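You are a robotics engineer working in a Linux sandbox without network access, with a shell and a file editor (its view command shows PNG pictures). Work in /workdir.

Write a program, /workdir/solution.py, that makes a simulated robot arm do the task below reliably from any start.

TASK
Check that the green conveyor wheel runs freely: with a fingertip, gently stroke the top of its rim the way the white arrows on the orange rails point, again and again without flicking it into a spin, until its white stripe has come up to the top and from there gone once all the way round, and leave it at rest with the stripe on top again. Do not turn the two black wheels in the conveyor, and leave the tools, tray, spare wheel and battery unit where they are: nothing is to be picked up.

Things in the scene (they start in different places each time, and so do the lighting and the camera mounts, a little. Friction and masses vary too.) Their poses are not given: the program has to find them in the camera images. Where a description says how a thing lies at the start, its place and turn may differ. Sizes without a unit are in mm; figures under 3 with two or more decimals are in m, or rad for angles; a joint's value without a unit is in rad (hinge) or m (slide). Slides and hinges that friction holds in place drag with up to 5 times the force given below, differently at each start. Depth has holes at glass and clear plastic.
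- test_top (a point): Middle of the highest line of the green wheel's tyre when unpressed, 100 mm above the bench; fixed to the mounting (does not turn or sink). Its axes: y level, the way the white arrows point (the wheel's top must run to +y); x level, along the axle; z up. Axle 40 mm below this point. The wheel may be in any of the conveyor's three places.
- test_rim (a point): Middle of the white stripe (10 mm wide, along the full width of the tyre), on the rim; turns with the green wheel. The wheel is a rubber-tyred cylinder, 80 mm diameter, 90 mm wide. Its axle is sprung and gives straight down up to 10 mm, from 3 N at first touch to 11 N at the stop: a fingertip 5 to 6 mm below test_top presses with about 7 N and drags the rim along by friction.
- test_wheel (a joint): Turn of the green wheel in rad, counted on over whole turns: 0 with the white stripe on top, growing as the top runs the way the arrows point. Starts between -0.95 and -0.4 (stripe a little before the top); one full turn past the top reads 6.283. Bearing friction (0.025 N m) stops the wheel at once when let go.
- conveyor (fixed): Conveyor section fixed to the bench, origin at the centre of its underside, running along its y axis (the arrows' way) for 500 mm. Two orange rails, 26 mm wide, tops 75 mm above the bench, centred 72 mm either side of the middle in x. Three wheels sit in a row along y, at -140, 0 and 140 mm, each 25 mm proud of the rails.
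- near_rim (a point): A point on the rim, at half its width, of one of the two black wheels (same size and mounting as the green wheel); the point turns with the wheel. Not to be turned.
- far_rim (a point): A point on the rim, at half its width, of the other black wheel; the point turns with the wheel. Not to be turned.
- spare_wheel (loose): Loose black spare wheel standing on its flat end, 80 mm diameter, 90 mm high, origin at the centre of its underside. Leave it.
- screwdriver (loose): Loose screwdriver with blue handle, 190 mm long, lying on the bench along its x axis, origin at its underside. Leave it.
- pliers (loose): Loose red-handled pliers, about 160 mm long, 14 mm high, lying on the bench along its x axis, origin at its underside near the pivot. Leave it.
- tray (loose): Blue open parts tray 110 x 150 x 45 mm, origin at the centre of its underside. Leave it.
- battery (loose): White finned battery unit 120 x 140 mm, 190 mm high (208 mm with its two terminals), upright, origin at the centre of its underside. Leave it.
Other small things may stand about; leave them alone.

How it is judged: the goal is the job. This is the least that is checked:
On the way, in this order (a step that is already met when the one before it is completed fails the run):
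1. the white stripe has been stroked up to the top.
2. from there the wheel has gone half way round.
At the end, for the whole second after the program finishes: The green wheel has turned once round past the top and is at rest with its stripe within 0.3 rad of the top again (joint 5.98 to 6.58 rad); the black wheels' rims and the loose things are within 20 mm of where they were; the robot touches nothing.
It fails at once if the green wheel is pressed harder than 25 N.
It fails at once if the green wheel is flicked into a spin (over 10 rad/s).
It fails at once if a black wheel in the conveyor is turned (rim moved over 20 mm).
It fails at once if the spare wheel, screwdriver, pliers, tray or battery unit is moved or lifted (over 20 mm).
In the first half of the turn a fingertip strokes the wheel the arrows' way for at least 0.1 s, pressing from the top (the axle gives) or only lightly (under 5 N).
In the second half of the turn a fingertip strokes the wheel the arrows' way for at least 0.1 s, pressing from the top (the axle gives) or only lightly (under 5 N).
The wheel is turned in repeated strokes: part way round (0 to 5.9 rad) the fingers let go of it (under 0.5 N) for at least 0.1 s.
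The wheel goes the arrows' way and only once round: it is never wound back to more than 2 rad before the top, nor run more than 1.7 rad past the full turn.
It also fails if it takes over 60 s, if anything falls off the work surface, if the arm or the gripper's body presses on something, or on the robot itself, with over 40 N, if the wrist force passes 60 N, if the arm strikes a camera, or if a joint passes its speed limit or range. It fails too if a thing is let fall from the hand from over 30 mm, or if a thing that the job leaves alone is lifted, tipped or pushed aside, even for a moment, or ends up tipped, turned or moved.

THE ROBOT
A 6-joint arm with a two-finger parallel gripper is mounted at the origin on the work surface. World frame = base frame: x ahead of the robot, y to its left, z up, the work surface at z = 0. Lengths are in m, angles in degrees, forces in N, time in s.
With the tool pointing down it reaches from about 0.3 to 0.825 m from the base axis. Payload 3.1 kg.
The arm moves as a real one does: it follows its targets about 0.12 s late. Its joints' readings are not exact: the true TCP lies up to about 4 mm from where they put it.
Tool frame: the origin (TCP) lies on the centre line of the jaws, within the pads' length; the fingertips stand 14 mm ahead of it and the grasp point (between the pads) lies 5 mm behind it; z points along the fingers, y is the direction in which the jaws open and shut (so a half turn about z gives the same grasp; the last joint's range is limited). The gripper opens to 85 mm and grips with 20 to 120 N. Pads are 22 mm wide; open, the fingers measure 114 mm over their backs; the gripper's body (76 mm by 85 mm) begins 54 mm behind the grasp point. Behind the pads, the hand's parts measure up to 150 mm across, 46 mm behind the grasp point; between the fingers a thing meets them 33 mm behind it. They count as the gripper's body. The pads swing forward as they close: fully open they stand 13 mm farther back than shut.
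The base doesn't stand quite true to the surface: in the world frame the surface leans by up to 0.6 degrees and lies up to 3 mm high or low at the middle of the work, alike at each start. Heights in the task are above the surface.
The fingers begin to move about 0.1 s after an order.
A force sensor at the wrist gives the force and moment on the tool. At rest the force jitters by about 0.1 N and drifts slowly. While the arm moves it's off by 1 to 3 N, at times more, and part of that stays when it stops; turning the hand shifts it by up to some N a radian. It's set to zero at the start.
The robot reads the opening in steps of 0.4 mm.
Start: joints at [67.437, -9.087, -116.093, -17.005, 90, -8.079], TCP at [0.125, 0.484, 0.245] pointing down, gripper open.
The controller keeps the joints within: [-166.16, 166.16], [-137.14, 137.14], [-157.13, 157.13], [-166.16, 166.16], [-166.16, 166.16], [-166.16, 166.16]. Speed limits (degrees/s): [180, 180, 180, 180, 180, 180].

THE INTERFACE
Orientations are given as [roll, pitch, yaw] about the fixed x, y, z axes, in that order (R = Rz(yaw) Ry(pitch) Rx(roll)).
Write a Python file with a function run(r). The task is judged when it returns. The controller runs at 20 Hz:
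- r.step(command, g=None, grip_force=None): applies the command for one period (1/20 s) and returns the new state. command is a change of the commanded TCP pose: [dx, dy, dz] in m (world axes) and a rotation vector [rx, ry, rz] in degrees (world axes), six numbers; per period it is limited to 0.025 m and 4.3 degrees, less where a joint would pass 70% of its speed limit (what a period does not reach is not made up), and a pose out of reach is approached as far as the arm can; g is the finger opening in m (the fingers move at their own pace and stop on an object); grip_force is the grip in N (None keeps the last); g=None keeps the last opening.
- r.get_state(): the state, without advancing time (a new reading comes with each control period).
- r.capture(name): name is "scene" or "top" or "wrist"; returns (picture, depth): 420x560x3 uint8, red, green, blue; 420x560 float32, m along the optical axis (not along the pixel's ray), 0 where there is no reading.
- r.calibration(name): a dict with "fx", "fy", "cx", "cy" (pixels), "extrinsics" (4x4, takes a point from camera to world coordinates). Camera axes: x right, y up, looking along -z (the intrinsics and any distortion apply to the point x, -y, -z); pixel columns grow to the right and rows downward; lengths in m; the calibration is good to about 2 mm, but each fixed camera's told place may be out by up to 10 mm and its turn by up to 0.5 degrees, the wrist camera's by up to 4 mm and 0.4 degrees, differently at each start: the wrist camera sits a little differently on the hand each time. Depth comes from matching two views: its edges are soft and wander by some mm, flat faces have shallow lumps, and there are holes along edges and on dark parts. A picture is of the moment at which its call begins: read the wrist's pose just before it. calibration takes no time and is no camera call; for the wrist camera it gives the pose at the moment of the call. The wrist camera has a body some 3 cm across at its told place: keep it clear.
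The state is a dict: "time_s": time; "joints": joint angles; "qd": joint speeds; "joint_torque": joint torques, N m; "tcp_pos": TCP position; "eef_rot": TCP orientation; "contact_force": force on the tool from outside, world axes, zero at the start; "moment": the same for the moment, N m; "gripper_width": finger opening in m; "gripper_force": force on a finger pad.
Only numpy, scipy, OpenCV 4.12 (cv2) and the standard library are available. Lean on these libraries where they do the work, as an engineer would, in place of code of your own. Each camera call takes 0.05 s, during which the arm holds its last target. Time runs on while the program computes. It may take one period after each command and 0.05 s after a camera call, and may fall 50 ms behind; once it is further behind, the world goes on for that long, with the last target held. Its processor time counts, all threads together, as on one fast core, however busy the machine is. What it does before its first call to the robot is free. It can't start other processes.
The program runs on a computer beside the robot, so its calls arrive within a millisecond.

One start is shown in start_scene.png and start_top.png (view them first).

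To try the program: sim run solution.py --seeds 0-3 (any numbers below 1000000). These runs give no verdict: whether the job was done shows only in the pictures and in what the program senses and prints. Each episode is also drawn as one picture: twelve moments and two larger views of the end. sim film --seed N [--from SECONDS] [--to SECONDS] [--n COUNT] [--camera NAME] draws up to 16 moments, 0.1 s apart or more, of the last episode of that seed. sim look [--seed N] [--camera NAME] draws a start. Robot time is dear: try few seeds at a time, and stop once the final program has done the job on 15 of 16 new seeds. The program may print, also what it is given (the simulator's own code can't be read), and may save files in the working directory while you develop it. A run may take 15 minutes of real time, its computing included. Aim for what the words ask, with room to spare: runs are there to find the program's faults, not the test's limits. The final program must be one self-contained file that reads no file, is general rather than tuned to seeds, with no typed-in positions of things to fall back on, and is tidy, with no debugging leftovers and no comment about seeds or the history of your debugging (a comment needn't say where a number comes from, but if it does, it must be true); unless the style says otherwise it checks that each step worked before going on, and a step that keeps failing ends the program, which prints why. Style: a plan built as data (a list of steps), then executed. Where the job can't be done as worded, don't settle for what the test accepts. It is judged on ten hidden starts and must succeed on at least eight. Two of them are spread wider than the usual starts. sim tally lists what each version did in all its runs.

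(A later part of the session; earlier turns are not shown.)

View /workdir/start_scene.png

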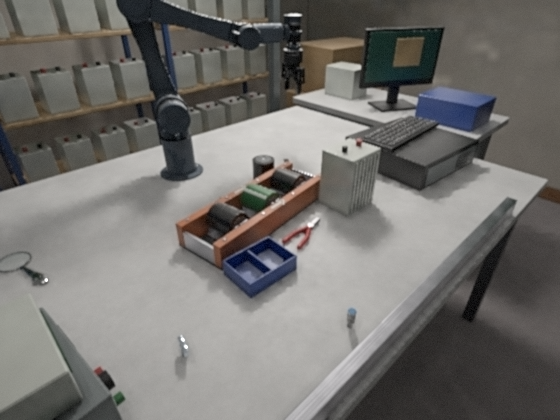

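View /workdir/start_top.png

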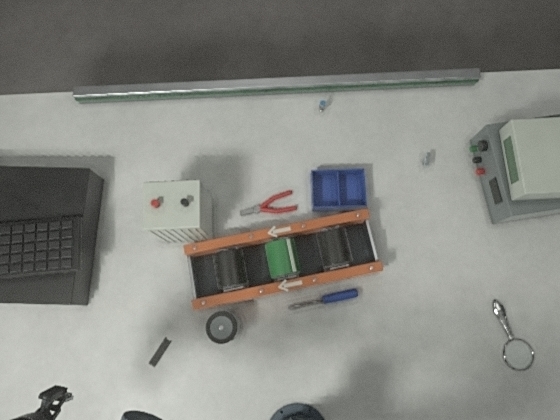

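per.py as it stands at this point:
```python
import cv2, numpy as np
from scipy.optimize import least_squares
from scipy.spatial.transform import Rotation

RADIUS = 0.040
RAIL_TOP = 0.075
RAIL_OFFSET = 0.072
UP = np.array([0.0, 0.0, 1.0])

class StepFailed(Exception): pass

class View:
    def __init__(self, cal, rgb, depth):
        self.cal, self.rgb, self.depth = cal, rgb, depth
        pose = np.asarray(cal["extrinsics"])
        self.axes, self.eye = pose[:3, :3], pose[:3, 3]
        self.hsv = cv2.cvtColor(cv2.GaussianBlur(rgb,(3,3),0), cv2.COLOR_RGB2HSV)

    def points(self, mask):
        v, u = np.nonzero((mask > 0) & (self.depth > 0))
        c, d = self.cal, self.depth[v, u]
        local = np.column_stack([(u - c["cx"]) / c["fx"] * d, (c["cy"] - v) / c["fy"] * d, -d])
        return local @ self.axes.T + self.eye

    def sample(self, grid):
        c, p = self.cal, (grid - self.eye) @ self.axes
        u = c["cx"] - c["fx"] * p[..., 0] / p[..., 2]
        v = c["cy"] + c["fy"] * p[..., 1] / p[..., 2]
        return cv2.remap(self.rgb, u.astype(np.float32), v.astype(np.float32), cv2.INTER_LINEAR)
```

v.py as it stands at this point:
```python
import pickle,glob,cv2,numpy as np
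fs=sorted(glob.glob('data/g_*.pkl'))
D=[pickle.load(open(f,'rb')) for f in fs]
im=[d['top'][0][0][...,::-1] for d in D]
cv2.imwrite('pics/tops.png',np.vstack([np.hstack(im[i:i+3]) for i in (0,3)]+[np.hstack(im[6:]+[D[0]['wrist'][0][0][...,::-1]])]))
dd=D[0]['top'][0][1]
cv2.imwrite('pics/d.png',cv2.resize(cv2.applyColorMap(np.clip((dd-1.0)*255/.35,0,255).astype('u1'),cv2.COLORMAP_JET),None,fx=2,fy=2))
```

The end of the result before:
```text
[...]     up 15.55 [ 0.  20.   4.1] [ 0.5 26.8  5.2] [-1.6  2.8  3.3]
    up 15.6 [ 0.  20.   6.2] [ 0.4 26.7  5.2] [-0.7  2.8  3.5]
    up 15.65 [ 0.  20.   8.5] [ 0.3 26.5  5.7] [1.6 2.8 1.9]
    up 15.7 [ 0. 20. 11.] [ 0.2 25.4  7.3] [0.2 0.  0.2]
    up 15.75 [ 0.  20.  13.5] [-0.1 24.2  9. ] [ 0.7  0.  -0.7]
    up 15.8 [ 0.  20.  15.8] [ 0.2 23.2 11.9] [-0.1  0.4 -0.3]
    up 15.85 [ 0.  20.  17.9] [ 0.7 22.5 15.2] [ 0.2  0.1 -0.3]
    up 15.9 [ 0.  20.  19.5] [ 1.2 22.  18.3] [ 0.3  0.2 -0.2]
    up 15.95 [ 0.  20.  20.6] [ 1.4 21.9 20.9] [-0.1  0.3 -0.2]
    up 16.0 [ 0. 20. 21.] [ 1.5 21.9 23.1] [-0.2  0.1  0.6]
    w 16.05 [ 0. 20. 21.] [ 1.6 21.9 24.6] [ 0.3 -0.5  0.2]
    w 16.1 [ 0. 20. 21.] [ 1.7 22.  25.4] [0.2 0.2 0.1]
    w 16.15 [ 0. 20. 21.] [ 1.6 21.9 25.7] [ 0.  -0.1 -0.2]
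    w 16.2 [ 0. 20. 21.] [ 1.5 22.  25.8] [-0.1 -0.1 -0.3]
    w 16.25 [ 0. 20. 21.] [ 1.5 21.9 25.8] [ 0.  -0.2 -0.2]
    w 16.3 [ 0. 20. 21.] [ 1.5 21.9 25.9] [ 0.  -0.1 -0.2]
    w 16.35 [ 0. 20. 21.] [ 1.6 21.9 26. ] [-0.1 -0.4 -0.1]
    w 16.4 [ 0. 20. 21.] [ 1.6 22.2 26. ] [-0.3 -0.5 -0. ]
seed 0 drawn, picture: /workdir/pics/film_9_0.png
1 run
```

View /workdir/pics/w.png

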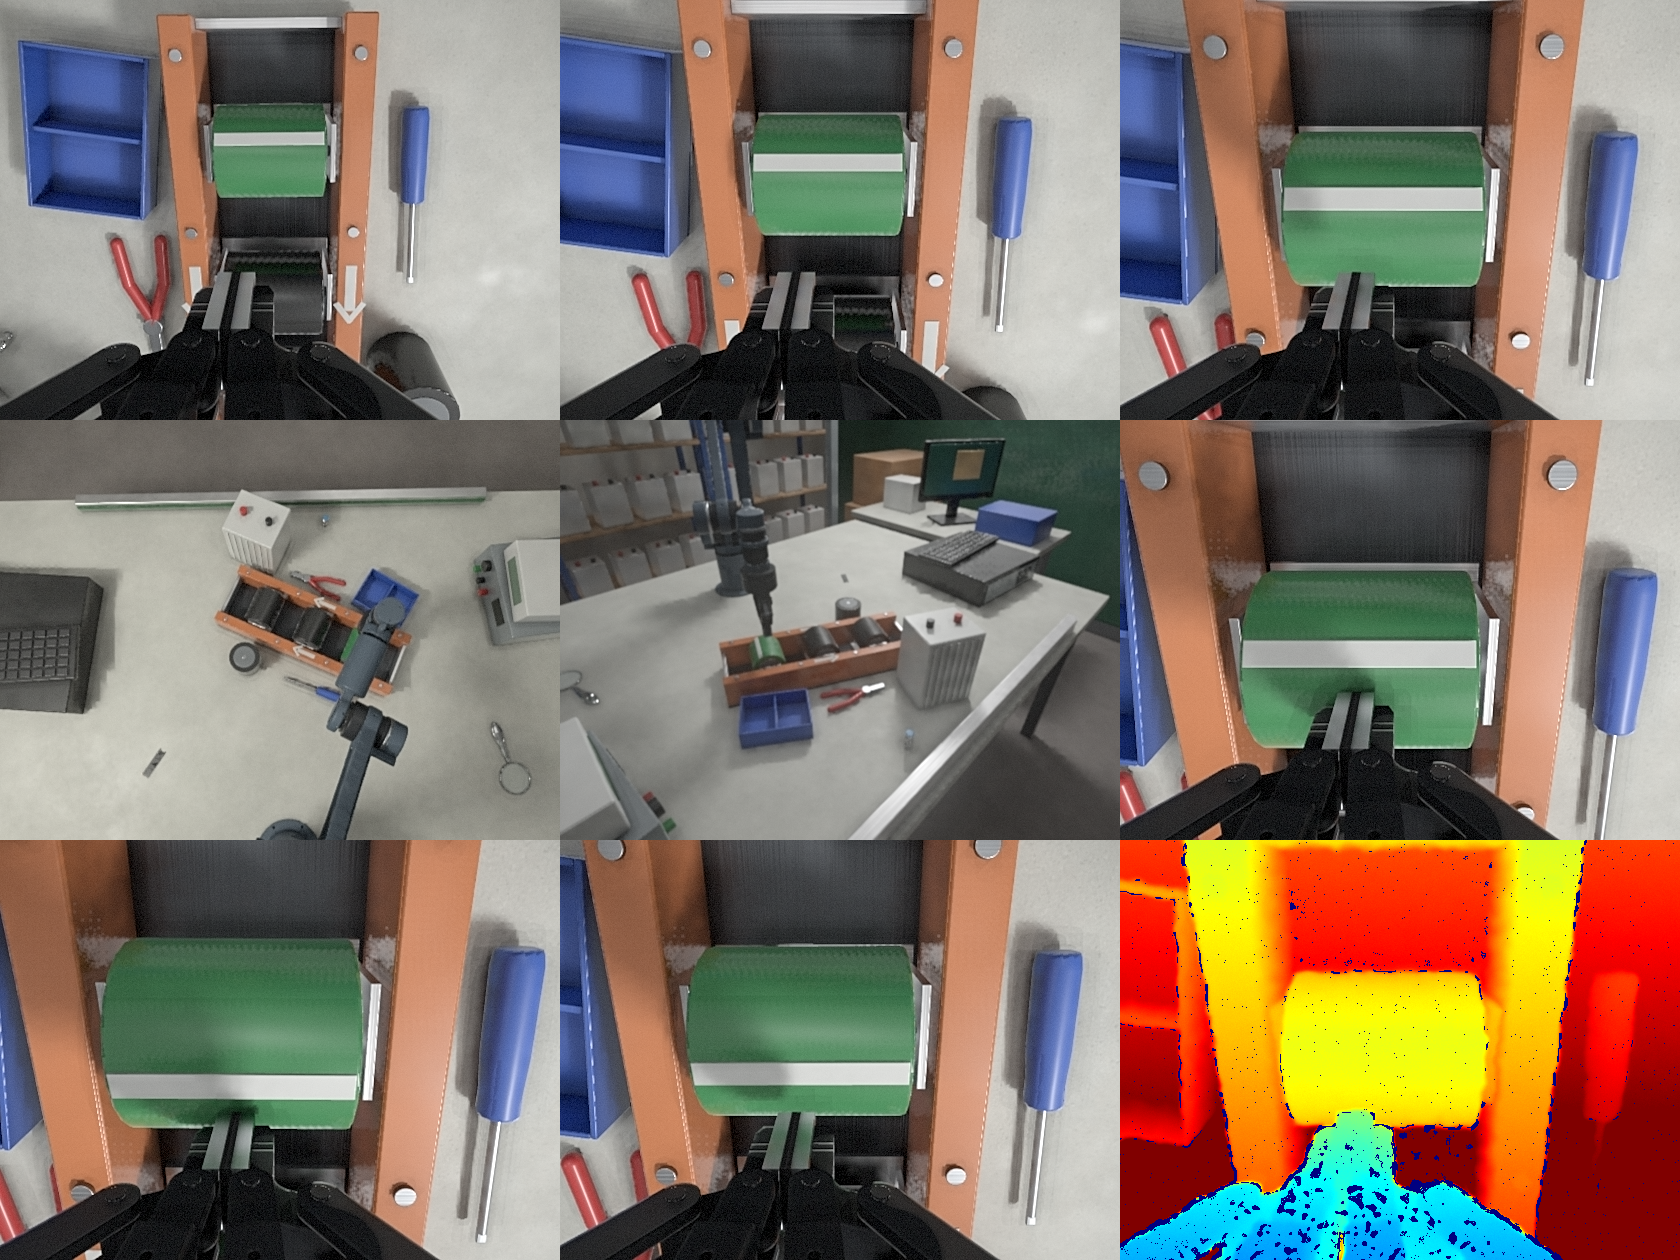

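```bash
cd /workdir; cat > t2.py <<'E'
import pickle
from per import *
log,caps,top,al=pickle.load(open('data/ex.pkl','rb'))
ac=np.cross(al,UP); A=np.array([ac,al,UP]); ims=[]
for n,c,rgb,d,s in caps:
    if n!='wrist': continue
    V=View(c,rgb,d)
    m=cv2.erode(cv2.inRange(V.hsv,(45,70,30),(85,255,255)),np.ones((5,5)))
    L=(V.points(m)-top)@A.T; L=L[abs(L[:,0])<.05]
    f=least_squares(lambda q:np.hypot(L[::10,1]-q[0],L[::10,2]-q[1])-.04,[0,-.04],loss='soft_l1',f_scale=.001)
    f2=least_squares(lambda q:np.hypot(L[::10,1]-q[0]-q[3]*L[::10,0],L[::10,2]-q[1])-q[2],[0,-.04,.04,0],loss='soft_l1',f_scale=.001)
    th=np.arange(-2.2,1.4,.01); x=np.arange(-.05,.05,.001)
    ax=top+al*f.x[0]+UP*f.x[1]
    g=ax+x[:,None,None]*ac+.04*(np.sin(th)[:,None]*al+np.cos(th)[:,None]*UP)
    im=V.sample(g); ims.append(im[...,::-1])
    hs=cv2.cvtColor(im,cv2.COLOR_RGB2HSV); w=((hs[...,1]<50)&(hs[...,2]>120))[10:-10].mean(0)>.6
    gr=cv2.inRange(hs,(45,70,30),(85,255,255))[10:-10].mean(0)>128
    print((f.x*1e3).round(1),(f2.x*1e3).round(1),f.fun.std().round(4),th[w][[0,-1]],th[gr][[0,-1]], (V.eye-top)@A.T)
    R=Rotation.from_euler('xyz',s['eef_rot'],degrees=True).as_matrix()
    mk=np.zeros(d.shape,'u1'); mk[276:310,220:250]=1
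    T=(V.points(mk)-s['tcp_pos'])@R
    print('   finger',np.percentile(T,[5,50,95],axis=0).T.round(4).tolist())
    p=(s['tcp_pos']+R@np.array([.011,0,.014])-V.eye)@V.axes
    print('   px',c['cx']-c['fx']*p[0]/p[2],c['cy']+c['fy']*p[1]/p[2])
cv2.imwrite('pics/u.png',np.hstack([cv2.resize(np.vstack(ims),None,fx=1.5,fy=1.5),cv2.resize(caps[6][2][230:380,170:320,::-1],(900,900))]))
E
python3 t2.py
```

View /workdir/pics/u.png

```text
[ -0.7 -39.6] [ -0.9 -38.3  38.8   9.6] 0.0029 [-0.59 -0.32] [-2.2   0.93] [-0.01004299 -0.07852586  0.32578606]
   finger [[0.0094, 0.0101, 0.0108], [-0.0021, 0.0029, 0.0072], [-0.0151, -0.0067, 0.0033]]
   px 233.2176450124141 261.5725980568036
[ -0.1 -39.7] [ -0.  -39.9  40.1   3.1] 0.0061 [-0.59  1.39] [-2.2   0.84] [-0.00894909 -0.07655706  0.23617979]
   finger [[0.0094, 0.0101, 0.0108], [-0.0021, 0.0028, 0.0072], [-0.0153, -0.0063, 0.0039]]
   px 233.1906229124898 261.5821246362328
[ -0.1 -40. ] [ -0.4 -39.   39.1   8.3] 0.0008 [-0.58  1.25] [-2.2   1.39] [-0.00900832 -0.07656182  0.17085214]
   finger [[0.0095, 0.0103, 0.011], [-0.0019, 0.0028, 0.0072], [-0.0155, -0.0064, 0.0032]]
   px 233.1641188272509 261.5625684472238
[  0.  -44.7] [ -0.1 -44.3  39.7   7.3] 0.0006 [-0.58 -0.33] [-2.2   0.61] [-0.01691282 -0.07994128  0.13577788]
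   finger [[0.0097, 0.0103, 0.011], [-0.002, 0.0031, 0.0072], [-0.0155, -0.0071, 0.0029]]
   px 233.20390030104613 261.5368712654353
[  0.1 -40.7] [ -0.1 -40.2  39.5  10.5] 0.0007 [0.04 1.26] [-2.2   1.39] [-0.01772314 -0.05739857  0.13383739]
   finger [[0.0095, 0.0102, 0.011], [-0.002, 0.0029, 0.0072], [-0.0159, -0.007, 0.0035]]
   px 233.19012458195118 261.57038575787203
[  0.  -39.9] [ -0.2 -39.2  39.4   9.6] 0.0012 [0.01 1.28] [-2.2   1.39] [-0.01717654 -0.06171243  0.15522943]
   finger [[0.0094, 0.0101, 0.0107], [-0.002, 0.0029, 0.0071], [-0.0154, -0.0058, 0.0038]]
   px 233.1905895955566 261.59527670811315
```

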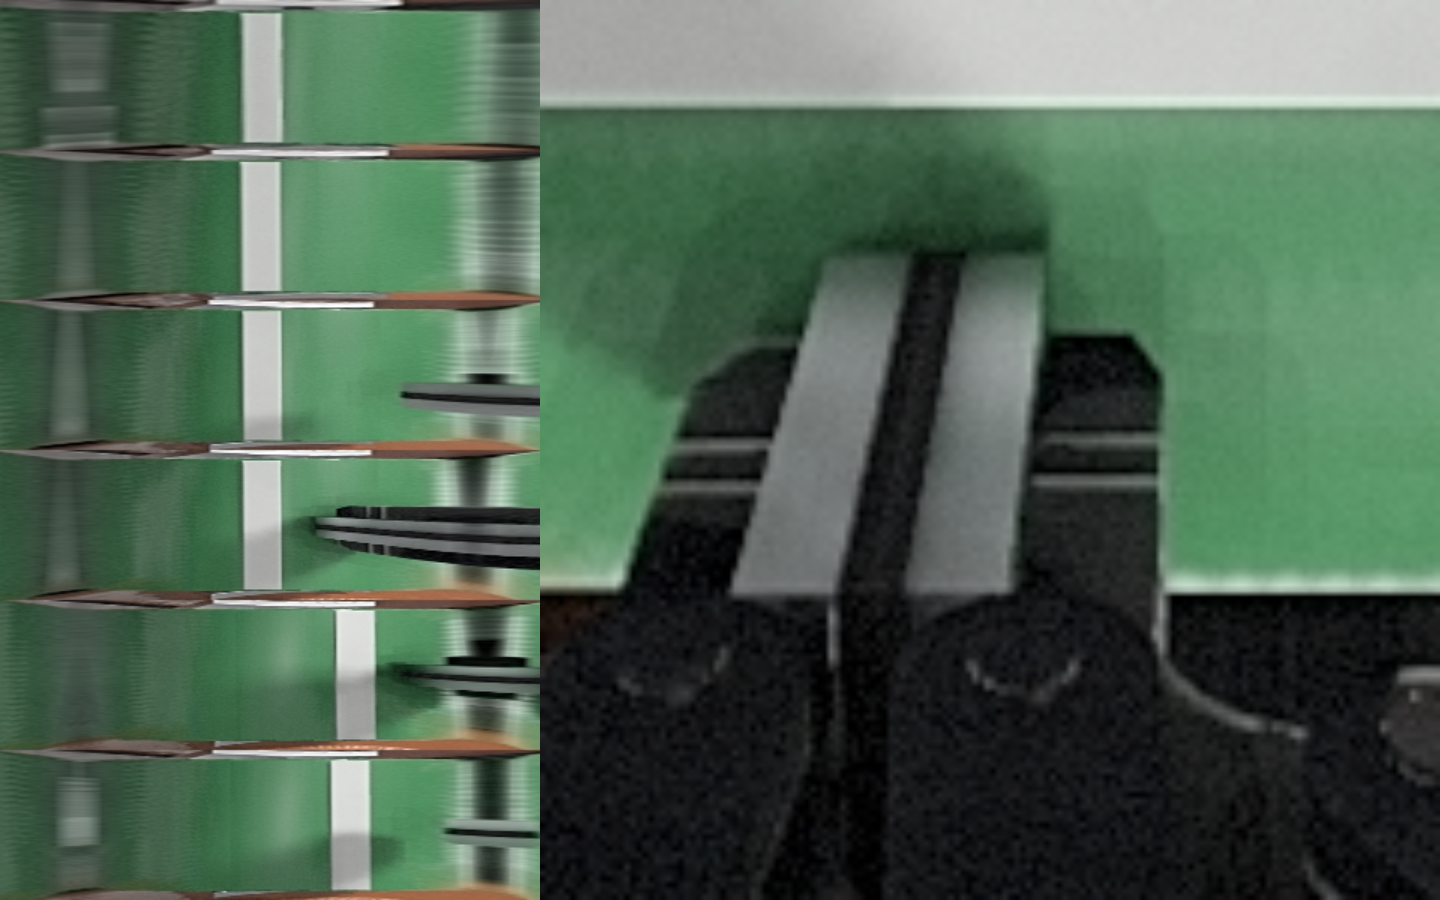

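```bash
cd /workdir; cat > solution.py <<'E'
"""Stroke the green conveyor wheel once round with a fingertip.

The overhead camera finds the conveyor, its arrows and the green wheel. The wrist
camera, held on the side where the rim comes up, measures the wheel and reads its
stripe between strokes. The force sensor sets how deep the closed fingers press.
The job is the list PLAN at the end of the file, which run() executes.

Lengths are in m, angles in rad unless marked otherwise.
"""
from dataclasses import dataclass, field
from typing import Callable

import cv2
import numpy as np
from scipy import ndimage
from scipy.optimize import least_squares
from scipy.spatial.transform import Rotation

UP = np.array([0.0, 0.0, 1.0])
FULL_TURN = 2 * np.pi

# The conveyor
CONVEYOR_SIZE = (0.170, 0.500)
RAIL_TOP = 0.075
RAIL_OFFSET = 0.072
WHEEL_PITCH = 0.140
WHEEL_TOP = 0.100
WHEEL_WIDTH = 0.090
RADIUS = 0.040
STRIPE_ARC = 0.010 / RADIUS
SPRING_RATE = 800.0             # N/m

# Colours, as OpenCV HSV ranges
ORANGE = ((3, 80, 45), (24, 255, 255))
GREEN = ((42, 55, 25), (90, 255, 255))

# The robot
PERIOD = 0.05                   # s
TIP_AHEAD = 0.014               # from the TCP to the fingertips
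TIP_FLAT = 0.007                # half the length of the fingertip that bears on the tyre
LAST_JOINT_RANGE = 155.0        # degrees
TRAVEL_HEIGHT = 0.290           # of the TCP: clears the battery unit
HAND_ROOM = 0.115               # wanted between the tool axis and anything tall

# The strokes
PRESS = 7.0                     # N
FORCE_LIMIT = 18.0              # N
MAX_STROKE = 0.036
STROKE_SPEED = 0.035            # m/s, mean
HOVER = 0.016                   # above the pressing height
ON_TOP = 0.10                   # the stripe counts as on top within this angle
SURELY_SEEN = (-1.30, 0.50)     # stripe angles that the wrist camera cannot miss
DEADLINE = 54.0                 # s, no stroke begins later


class StepFailed(Exception):
    """A step did not work; it may be tried again."""


class Abort(Exception):
    """It is unsafe or useless to go on."""


# ---------------------------------------------------------------- seeing

@dataclass
class Frame:
    """A level frame: x along the axles, y along the conveyor, z up."""
    origin: np.ndarray
    along: np.ndarray

    @property
    def axes(self):
        return np.array([np.cross(self.along, UP), self.along, UP])

    def to_world(self, x, y, z):
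        return self.origin + np.stack(np.broadcast_arrays(x, y, z), axis=-1) @ self.axes

    def to_local(self, points):
        return (points - self.origin) @ self.axes.T

    def moved(self, x, y, z):
        return Frame(self.to_world(x, y, z), self.along)


class View:
    """One picture with its depth and calibration."""

    def __init__(self, robot, camera):
        self.cal = robot.calibration(camera)
        self.rgb, self.depth = robot.capture(camera)
        pose = np.asarray(self.cal["extrinsics"])
        self.axes, self.eye = pose[:3, :3], pose[:3, 3]

    def mask(self, colour):
        hsv = cv2.cvtColor(cv2.GaussianBlur(self.rgb, (3, 3), 0), cv2.COLOR_RGB2HSV)
        return cv2.inRange(hsv, *colour) > 0

    def points(self, mask=True):
        """World points of the masked pixels that have a depth."""
        v, u = np.nonzero((self.depth > 0) & mask)
        c, d = self.cal, self.depth[v, u]
        rays = np.column_stack([(u - c["cx"]) / c["fx"], (c["cy"] - v) / c["fy"], -np.ones_like(d)])
        return (rays * d[:, None]) @ self.axes.T + self.eye

    def colours(self, grid):
        """The picture sampled at a two-dimensional grid of world points."""
        c, p = self.cal, (grid - self.eye) @ self.axes
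        u = c["cx"] - c["fx"] * p[..., 0] / p[..., 2]
        v = c["cy"] + c["fy"] * p[..., 1] / p[..., 2]
        return cv2.remap(self.rgb, u.astype(np.float32), v.astype(np.float32), cv2.INTER_LINEAR)


def find_rails(view):
    """Frame in the middle of the rails' top plane; its y may point either way."""
    labels, _ = ndimage.label(view.mask(ORANGE))
    large = np.bincount(labels.ravel()) > 150
    large[0] = False
    points = view.points(large[labels])
    points = points[np.abs(points[:, 2] - RAIL_TOP) < 0.025]
    if len(points) < 500:
        raise StepFailed("no orange rails in view")
    centre, size, angle = cv2.minAreaRect(points[:, :2].astype(np.float32))
    if not np.allclose(sorted(size), CONVEYOR_SIZE, atol=0.035):
        raise StepFailed(f"the orange parts span {size[0]:.2f} x {size[1]:.2f} m, unlike the conveyor")
    heading = np.radians(angle if size[0] > size[1] else angle + 90)
    return Frame(np.array([*centre, np.median(points[:, 2])]),
                 np.array([np.cos(heading), np.sin(heading), 0.0]))


def arrow_sign(view, rails):
    """+1 if the white arrows point along the frame's y, -1 if against it."""
    arrow = np.zeros((21, 75), np.float32)      # one pixel per mm
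    cv2.line(arrow, (9, 10), (62, 10), 1.0, 6)
    cv2.polylines(arrow, [np.array([(50, 0), (66, 10), (50, 20)])], False, 1.0, 4)
    arrow = cv2.GaussianBlur(arrow, (0, 0), 2.0)
    x, y = np.mgrid[-20:21, -60:61] * 0.001
    lead = 0.0
    for rail in (-RAIL_OFFSET, RAIL_OFFSET):
        strip = view.colours(rails.to_world(rail + x, y, 0.0))
        white = strip.min(axis=2).astype(np.float32)
        forward, backward = (cv2.matchTemplate(white, shape, cv2.TM_CCOEFF_NORMED).max()
                             for shape in (arrow, cv2.flip(arrow, 1)))
        lead += (forward - backward) / 2
    if abs(lead) < 0.03:
        raise StepFailed("cannot tell which way the arrows point")
    return np.sign(lead)


def find_green_wheel(view, rails):
    """Frame at the top of the wheel place that shows green."""
    green = rails.to_local(view.points(view.mask(GREEN)))
    green = green[(np.abs(green[:, 0]) < WHEEL_WIDTH / 2) & (np.abs(green[:, 2]) < 0.045)]
    places = WHEEL_PITCH * np.array([-1, 0, 1])
    counts = [np.sum(np.abs(green[:, 1] - y) < RADIUS) for y in places]
    if max(counts) < 120:
        raise StepFailed("no green wheel between the rails")
    top = rails.moved(0.0, places[np.argmax(counts)], 0.0)
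    top.origin[2] = WHEEL_TOP
    return top


def choose_lane(view, wheel):
    """Offset along the axle that keeps the hand away from tall neighbours."""
    p = wheel.to_local(view.points())
    beside = p[(p[:, 2] > 0.04) & (np.abs(p[:, 1]) < 0.10), 0]
    left, right = (max(0.0, HAND_ROOM - np.min(side[side > 0], initial=np.inf))
                   for side in (-beside, beside))
    return float(np.clip(left - right, -WHEEL_WIDTH / 4, WHEEL_WIDTH / 4))


def fit_wheel(view, guess):
    """Frame at the top of the tyre, from a cylinder fitted to the green points."""
    p = guess.to_local(view.points(view.mask(GREEN)))[::7]
    p = p[(np.abs(p[:, 0]) < 0.07) & (np.hypot(p[:, 1], p[:, 2] + RADIUS) < RADIUS + 0.025)]
    if len(p) < 300:
        raise StepFailed("the wrist camera does not see the green wheel")
    fit = least_squares(lambda q: np.hypot(p[:, 1] - q[0], p[:, 2] + RADIUS - q[1]) - RADIUS,
                        [0.0, 0.0], loss="cauchy", f_scale=0.001, x_scale=0.01)
    on_tyre = np.abs(fit.fun) < 0.003
    if on_tyre.mean() < 0.6:
        raise StepFailed("the green surface does not fit the wheel's shape")
    return guess.moved(np.percentile(p[on_tyre, 0], [1, 99]).mean(), *fit.x)


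def find_stripe(view, wheel):
    """Angle of the stripe from the top, or None if it is out of sight."""
    step = 0.01
    angles = np.arange(-1.65, 0.85, step)
    x = np.linspace(-0.4, 0.4, 37)[:, None] * WHEEL_WIDTH
    tyre = view.colours(wheel.to_world(x, RADIUS * np.sin(angles), RADIUS * (np.cos(angles) - 1)))
    red, green, blue = np.moveaxis(np.median(tyre, axis=0), -1, 0)
    tint = (green - (red + blue) / 2) / (green + 1)
    bands, _ = ndimage.label(tint < 0.4 * np.median(tint))
    grey = red + blue
    for (band,) in ndimage.find_objects(bands):
        whole = band.start > 0 and band.stop < len(angles)
        if whole and 0.7 < (band.stop - band.start) * step / STRIPE_ARC < 1.5:
            flanks = grey[[max(band.start - 5, 0), min(band.stop + 4, len(angles) - 1)]]
            if np.median(grey[band]) > 1.25 * flanks.mean():
                return float(angles[band].mean())
    return None


# ---------------------------------------------------------------- moving

class Arm:
    """Smooth, force-guarded moves with the fingers shut."""

    def __init__(self, robot):
        self.robot = robot
        self.target = np.array(self.state["tcp_pos"])
        self.force_zero = np.zeros(3)
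        self.guarded = True

    @property
    def state(self):
        return self.robot.get_state()

    def step(self, position, turn=(0.0, 0.0, 0.0)):
        """One control period; returns the upward force on the fingers."""
        state = self.robot.step([*(position - self.target), *turn], g=0.0, grip_force=40.0)
        self.target = np.array(position)
        force = state["contact_force"] - self.force_zero
        if self.guarded and np.linalg.norm(force) > FORCE_LIMIT:
            raise Abort(f"unexpected force of {np.linalg.norm(force):.0f} N on the hand")
        return force[2]

    def hold(self, seconds):
        return [self.step(self.target) for _ in range(round(seconds / PERIOD))]

    def follow(self, path, seconds, turn=np.zeros(3)):
        """Run along path(0..1), turning by a rotation vector in degrees; returns the forces."""
        t = np.linspace(0.0, 1.0, int(np.ceil(seconds / PERIOD)) + 1)
        eased = t * t * (3 - 2 * t)
        return [self.step(path(s), turn * ds) for s, ds in zip(eased[1:], np.diff(eased))]

    def move(self, goal, seconds, turn=np.zeros(3)):
        start = self.target
        return self.follow(lambda s: start + s * (goal - start), seconds, turn)

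    def rise(self, height):
        climb = max(height - self.target[2], 0.0)
        self.move(self.target + climb * UP, 0.4 + climb / 0.2)

    def swing(self, goal, yaw_change):
        """Travel round the base to the goal while turning the hand (degrees)."""
        start, end = (np.array([np.hypot(*p[:2]), np.arctan2(p[1], p[0]), p[2]])
                      for p in (self.target, goal))

        def path(s):
            radius, bearing, z = start + s * (end - start)
            return np.array([radius * np.cos(bearing), radius * np.sin(bearing), z])

        seconds = max(0.5, abs(yaw_change) / 52, np.linalg.norm(goal - self.target) / 0.3)
        self.follow(path, seconds, yaw_change * UP)

    def settle(self):
        """Come to rest in free air; take the readings there as target and zero force."""
        self.hold(0.3)
        self.target = np.array(self.state["tcp_pos"])
        self.tare()

    def tare(self):
        self.force_zero = np.array(self.state["contact_force"])

    def turn_to(self, rotation):
        """Rotation vector, in degrees, from the hand's orientation to the given one."""
        now = Rotation.from_euler("xyz", self.state["eef_rot"], degrees=True)
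        return (rotation * now.inv()).as_rotvec(degrees=True)


# ---------------------------------------------------------------- the steps

class Job:
    """The steps of the job, and what they learn about the wheel."""

    def __init__(self, robot):
        self.robot = robot
        self.arm = Arm(robot)
        self.wheel = None       # frame at the top of the tyre, y the way the arrows point
        self.lane = 0.0         # where along the axle the finger strokes
        self.press_z = None     # TCP height in the wheel's frame that presses with PRESS
        self.turn = None        # of the wheel: 0 when the stripe first reaches the top
        self.stripe_seen = False

    def locate_wheel(self):
        view = View(self.robot, "top")
        rails = find_rails(view)
        rails.along *= arrow_sign(view, rails)
        self.wheel = find_green_wheel(view, rails)
        self.lane = choose_lane(view, self.wheel)

    def approach(self, height):
        """Hover over the wheel, pointing down, the camera on the side where the rim comes up."""
        arm, back = self.arm, -self.wheel.along
        goal = self.wheel.to_world(self.lane, 0.0, TIP_AHEAD + height)
        state = arm.state
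        swing = np.degrees(np.arctan2(goal[1], goal[0]) - np.arctan2(arm.target[1], arm.target[0]))
        yaw_change = np.degrees(np.arctan2(back[1], back[0])) - state["eef_rot"][2]
        last_joint = state["joints"][5] + swing - yaw_change
        yaw_change += 360 * round(last_joint / 360)
        if abs(state["joints"][5] + swing - yaw_change) > LAST_JOINT_RANGE:
            raise Abort("the hand cannot be turned to face along the conveyor")

        arm.rise(TRAVEL_HEIGHT)
        arm.swing(np.array([*goal[:2], TRAVEL_HEIGHT]), yaw_change)
        arm.settle()
        pointing_down = Rotation.from_matrix(np.column_stack([back, np.cross(back, UP), -UP]))
        arm.move(goal, 1.4, arm.turn_to(pointing_down))
        arm.settle()
        if np.linalg.norm(arm.target - goal) > 0.008 or np.linalg.norm(arm.turn_to(pointing_down)) > 3:
            raise StepFailed("the hand did not arrive over the wheel")
        if arm.state["gripper_width"] > 0.003:
            raise StepFailed("the fingers did not shut")

    def measure_wheel(self):
        view = View(self.robot, "wrist")
        self.wheel = fit_wheel(view, self.wheel)
        self.turn = find_stripe(view, self.wheel)
        if self.turn is None or self.turn > 0:
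            raise StepFailed("the stripe is not seen before the top")
        self.stripe_seen = True

    def feel_height(self):
        """Lower the fingertip until the axle gives, and work out the pressing height."""
        arm = self.arm
        arm.move(self.wheel.to_world(self.lane, 0.0, TIP_AHEAD + 0.008), 0.8)
        arm.hold(0.3)
        arm.tare()
        while arm.step(arm.target - 0.0005 * UP) < 3.5:
            if self.wheel.to_local(arm.target)[2] < TIP_AHEAD - 0.016:
                raise StepFailed("the fingertip did not meet the wheel")
        force = np.mean(arm.hold(0.5)[-4:])
        self.press_z = self.wheel.to_local(arm.target)[2] - (PRESS - force) / SPRING_RATE
        if not 3.0 < force < 10.0:
            raise StepFailed(f"the wheel pushes back with {force:.1f} N, unlike its spring")
        self.lift_off()

    def stroke_to(self, goal):
        """Stroke again and again until the stripe is seen at the goal turn."""
        lag = 0.0
        while not (self.stripe_seen and self.turn > goal - ON_TOP):
            if self.arm.state["time_s"] > DEADLINE:
                raise Abort(f"out of time with the wheel at {self.turn:.2f} rad")
            arc = min(goal - self.turn, MAX_STROKE / RADIUS)
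            expected = self.turn + arc
            self.stroke(arc * RADIUS)
            self.read_turn(expected)
            print(f"  stroke: wheel at {self.turn:.2f} rad, {'seen' if self.stripe_seen else 'reckoned'}")
            lag = lag + expected - self.turn if expected - self.turn > arc / 2 else 0.0
            if lag > 1.5:
                raise Abort("the wheel does not follow the fingertip: it does not run freely")

    def withdraw(self, height):
        self.arm.rise(self.wheel.origin[2] + TIP_AHEAD + height)
        force = np.mean(self.arm.hold(0.5)[-3:])
        if force > 2.5:
            raise StepFailed("the hand still touches something")

    def confirm(self, goal):
        self.read_turn(self.turn)
        if not self.stripe_seen or abs(self.turn - goal) > 2 * ON_TOP:
            raise StepFailed(f"the stripe is not on top: the wheel is at {self.turn:.2f} rad")
        print(f"  the wheel runs freely and rests at {self.turn:.2f} rad, stripe on top")

    def rim_path(self, y):
        """TCP position that presses the tyre with the fingertip y past the top."""
        overhang = max(abs(y) - TIP_FLAT, 0.0)
        drop = RADIUS - np.sqrt(RADIUS ** 2 - overhang ** 2)
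        return self.wheel.to_world(self.lane, y, self.press_z - drop)

    def stroke(self, length):
        """Land before the top, draw the rim over it, and let go."""
        arm = self.arm
        arm.move(self.wheel.to_world(self.lane, -length / 2, self.press_z + HOVER), 0.6)
        arm.hold(0.15)
        arm.tare()
        arm.move(self.rim_path(-length / 2), 0.6)
        arm.hold(0.1)
        forces = arm.follow(lambda s: self.rim_path((s - 0.5) * length), max(0.5, length / STROKE_SPEED))
        arm.hold(0.2)
        self.lift_off()
        self.press_z += np.clip((np.median(forces) - PRESS) / SPRING_RATE / 2, -0.002, 0.002)

    def lift_off(self):
        self.arm.rise(self.wheel.origin[2] + self.press_z + HOVER)
        self.arm.hold(0.15)

    def read_turn(self, expected):
        """Take the turn from the stripe; while that is hidden, from the finger's travel."""
        view = View(self.robot, "wrist")
        stripe = find_stripe(view, fit_wheel(view, self.wheel))
        self.stripe_seen = stripe is not None
        if self.stripe_seen:
            self.turn = stripe + FULL_TURN * round((expected - stripe) / FULL_TURN)
        else:
            self.turn = float(np.clip(expected, SURELY_SEEN[1], FULL_TURN + SURELY_SEEN[0]))


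# ---------------------------------------------------------------- the plan

@dataclass
class Step:
    name: str
    action: Callable
    args: dict = field(default_factory=dict)
    tries: int = 3


PLAN = [
    Step("find the green wheel and the arrows", Job.locate_wheel),
    Step("bring the shut fingers over the wheel", Job.approach, {"height": 0.045}, tries=2),
    Step("measure the wheel and its stripe", Job.measure_wheel),
    Step("feel how deep to press", Job.feel_height, tries=2),
    Step("stroke the stripe up to the top", Job.stroke_to, {"goal": 0.0}),
    Step("stroke the wheel once round", Job.stroke_to, {"goal": FULL_TURN}),
    Step("take the hand away", Job.withdraw, {"height": 0.050}, tries=2),
    Step("confirm that the stripe is on top", Job.confirm, {"goal": FULL_TURN}),
]


def execute(step, job):
    for attempt in range(1, step.tries + 1):
        try:
            return step.action(job, **step.args)
        except StepFailed as reason:
            print(f"  try {attempt} of {step.tries} failed: {reason}")
    raise Abort("the step keeps failing")


def run(r):
    job = Job(r)
    for step in PLAN:
        print(f"{job.arm.state['time_s']:.1f} s: {step.name}")
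        try:
            execute(step, job)
        except Abort as reason:
            print(f"Stopped at '{step.name}': {reason}")
            job.arm.guarded = False
            job.arm.rise(job.arm.target[2] + 0.04)
            job.arm.hold(0.3)
            return
    print("Done.")
E
cat > t3.py <<'E'
import pickle,glob,solution as S,numpy as np,cv2,re
src=open('solution.py').read().replace("    if abs(lead)","    print('lead',lead,forward,backward)\n    if abs(lead)")
exec(src)
class R:
    def __init__(s,c,rgb,d): s.c,s.i=c,(rgb,d)
    def calibration(s,n): return s.c
    def capture(s,n): return s.i
for f in sorted(glob.glob('data/g_*.pkl')):
    (rgb,d),c=pickle.load(open(f,'rb'))['top']
    v=View(R(c,rgb,d),'top'); r=find_rails(v); r.along*=arrow_sign(v,r); w=find_green_wheel(v,r); print(w,choose_lane(v,w))
log,caps,top,al=pickle.load(open('data/ex.pkl','rb'))
import time
for n,c,rgb,d,s in caps:
    if n=='wrist':
        t=time.time();v=View(R(c,rgb,d),n); w=fit_wheel(v,Frame(top+[.008,.01,-.006],al)); print(w.origin-top,find_stripe(v,w),time.time()-t)
E
python3 t3.py
cat > mkdbg.py <<'E'
s=open('solution.py').read()
s+='''
import pickle,time,os
_caps=[];_v=View.__init__
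def _vi(self,robot,camera):
    _v(self,robot,camera); _caps.append((camera,self.cal,self.rgb,self.depth))
View.__init__=_vi
_f=Arm.follow
def _fo(self,path,seconds,turn=np.zeros(3)):
    f=_f(self,path,seconds,turn)
    if f and np.median(f)>3 and seconds>=.5: print("     F",np.round(f[::2],1).tolist())
    return f
Arm.follow=_fo
_run=run
def run(r):
    _run(r)
    pickle.dump(_caps,open('data/r_%d_%d.pkl'%(time.time()*1000,os.getpid()),'wb'))
'''
open('dbg.py','w').write(s)
E
python3 mkdbg.py
```

```text
lead 0.26680723 0.90071446 0.61612415
Frame(origin=array([ 0.51901282, -0.20387133,  0.1       ]), along=array([0.42368552, 0.90580935, 0.        ])) 0.0
lead 0.2956636 0.91496694 0.61578137
Frame(origin=array([0.54411574, 0.15537917, 0.1       ]), along=array([-0.13670102,  0.99061235,  0.        ])) -0.009959936844744013
lead 0.27792585 0.9204067 0.6444167
Frame(origin=array([ 0.60003525, -0.19085476,  0.1       ]), along=array([0.08302928, 0.99654711, 0.        ])) 0.0
lead 0.26928487 0.91069865 0.6368092
Frame(origin=array([0.61098468, 0.10760592, 0.1       ]), along=array([-0.04422074,  0.99902178,  0.        ])) 0.0
lead 0.24561298 0.902676 0.65872866
Frame(origin=array([0.48476362, 0.00247002, 0.1       ]), along=array([0.37763656, 0.9259539 , 0.        ])) 0.0
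lead 0.2697323 0.91756964 0.6445668
Frame(origin=array([ 0.49829472, -0.13090634,  0.1       ]), along=array([-0.03809253,  0.99927422,  0.        ])) 0.0
lead 0.26969934 0.91804683 0.6235161
Frame(origin=array([0.61737054, 0.239758  , 0.1       ]), along=array([-0.07109175,  0.99746978,  0.        ])) -0.01348016171999565
lead 0.24077311 0.9282042 0.65888333
Frame(origin=array([ 0.49598002, -0.09037788,  0.1       ]), along=array([-0.36515119,  0.93094823,  0.        ])) 0.0
[ 0.00066668 -0.00097112  0.00043938] -0.45499999999999885 0.005721330642700195
[ 0.00040014 -0.00034716  0.00026211] -0.46499999999999886 0.005189657211303711
[-6.25789190e-05  2.50645252e-05 -2.76995706e-05] -0.45499999999999885 0.006220340728759766
[-0.00037908  0.00029873 -0.00463041] -0.45999999999999885 0.005878448486328125
[-0.00025141  0.00023359 -0.00074855] 0.1650000000000017 0.007451295852661133
[-2.29944633e-04  1.33351883e-04  8.31118169e-05] 0.13000000000000167 0.006199359893798828
```

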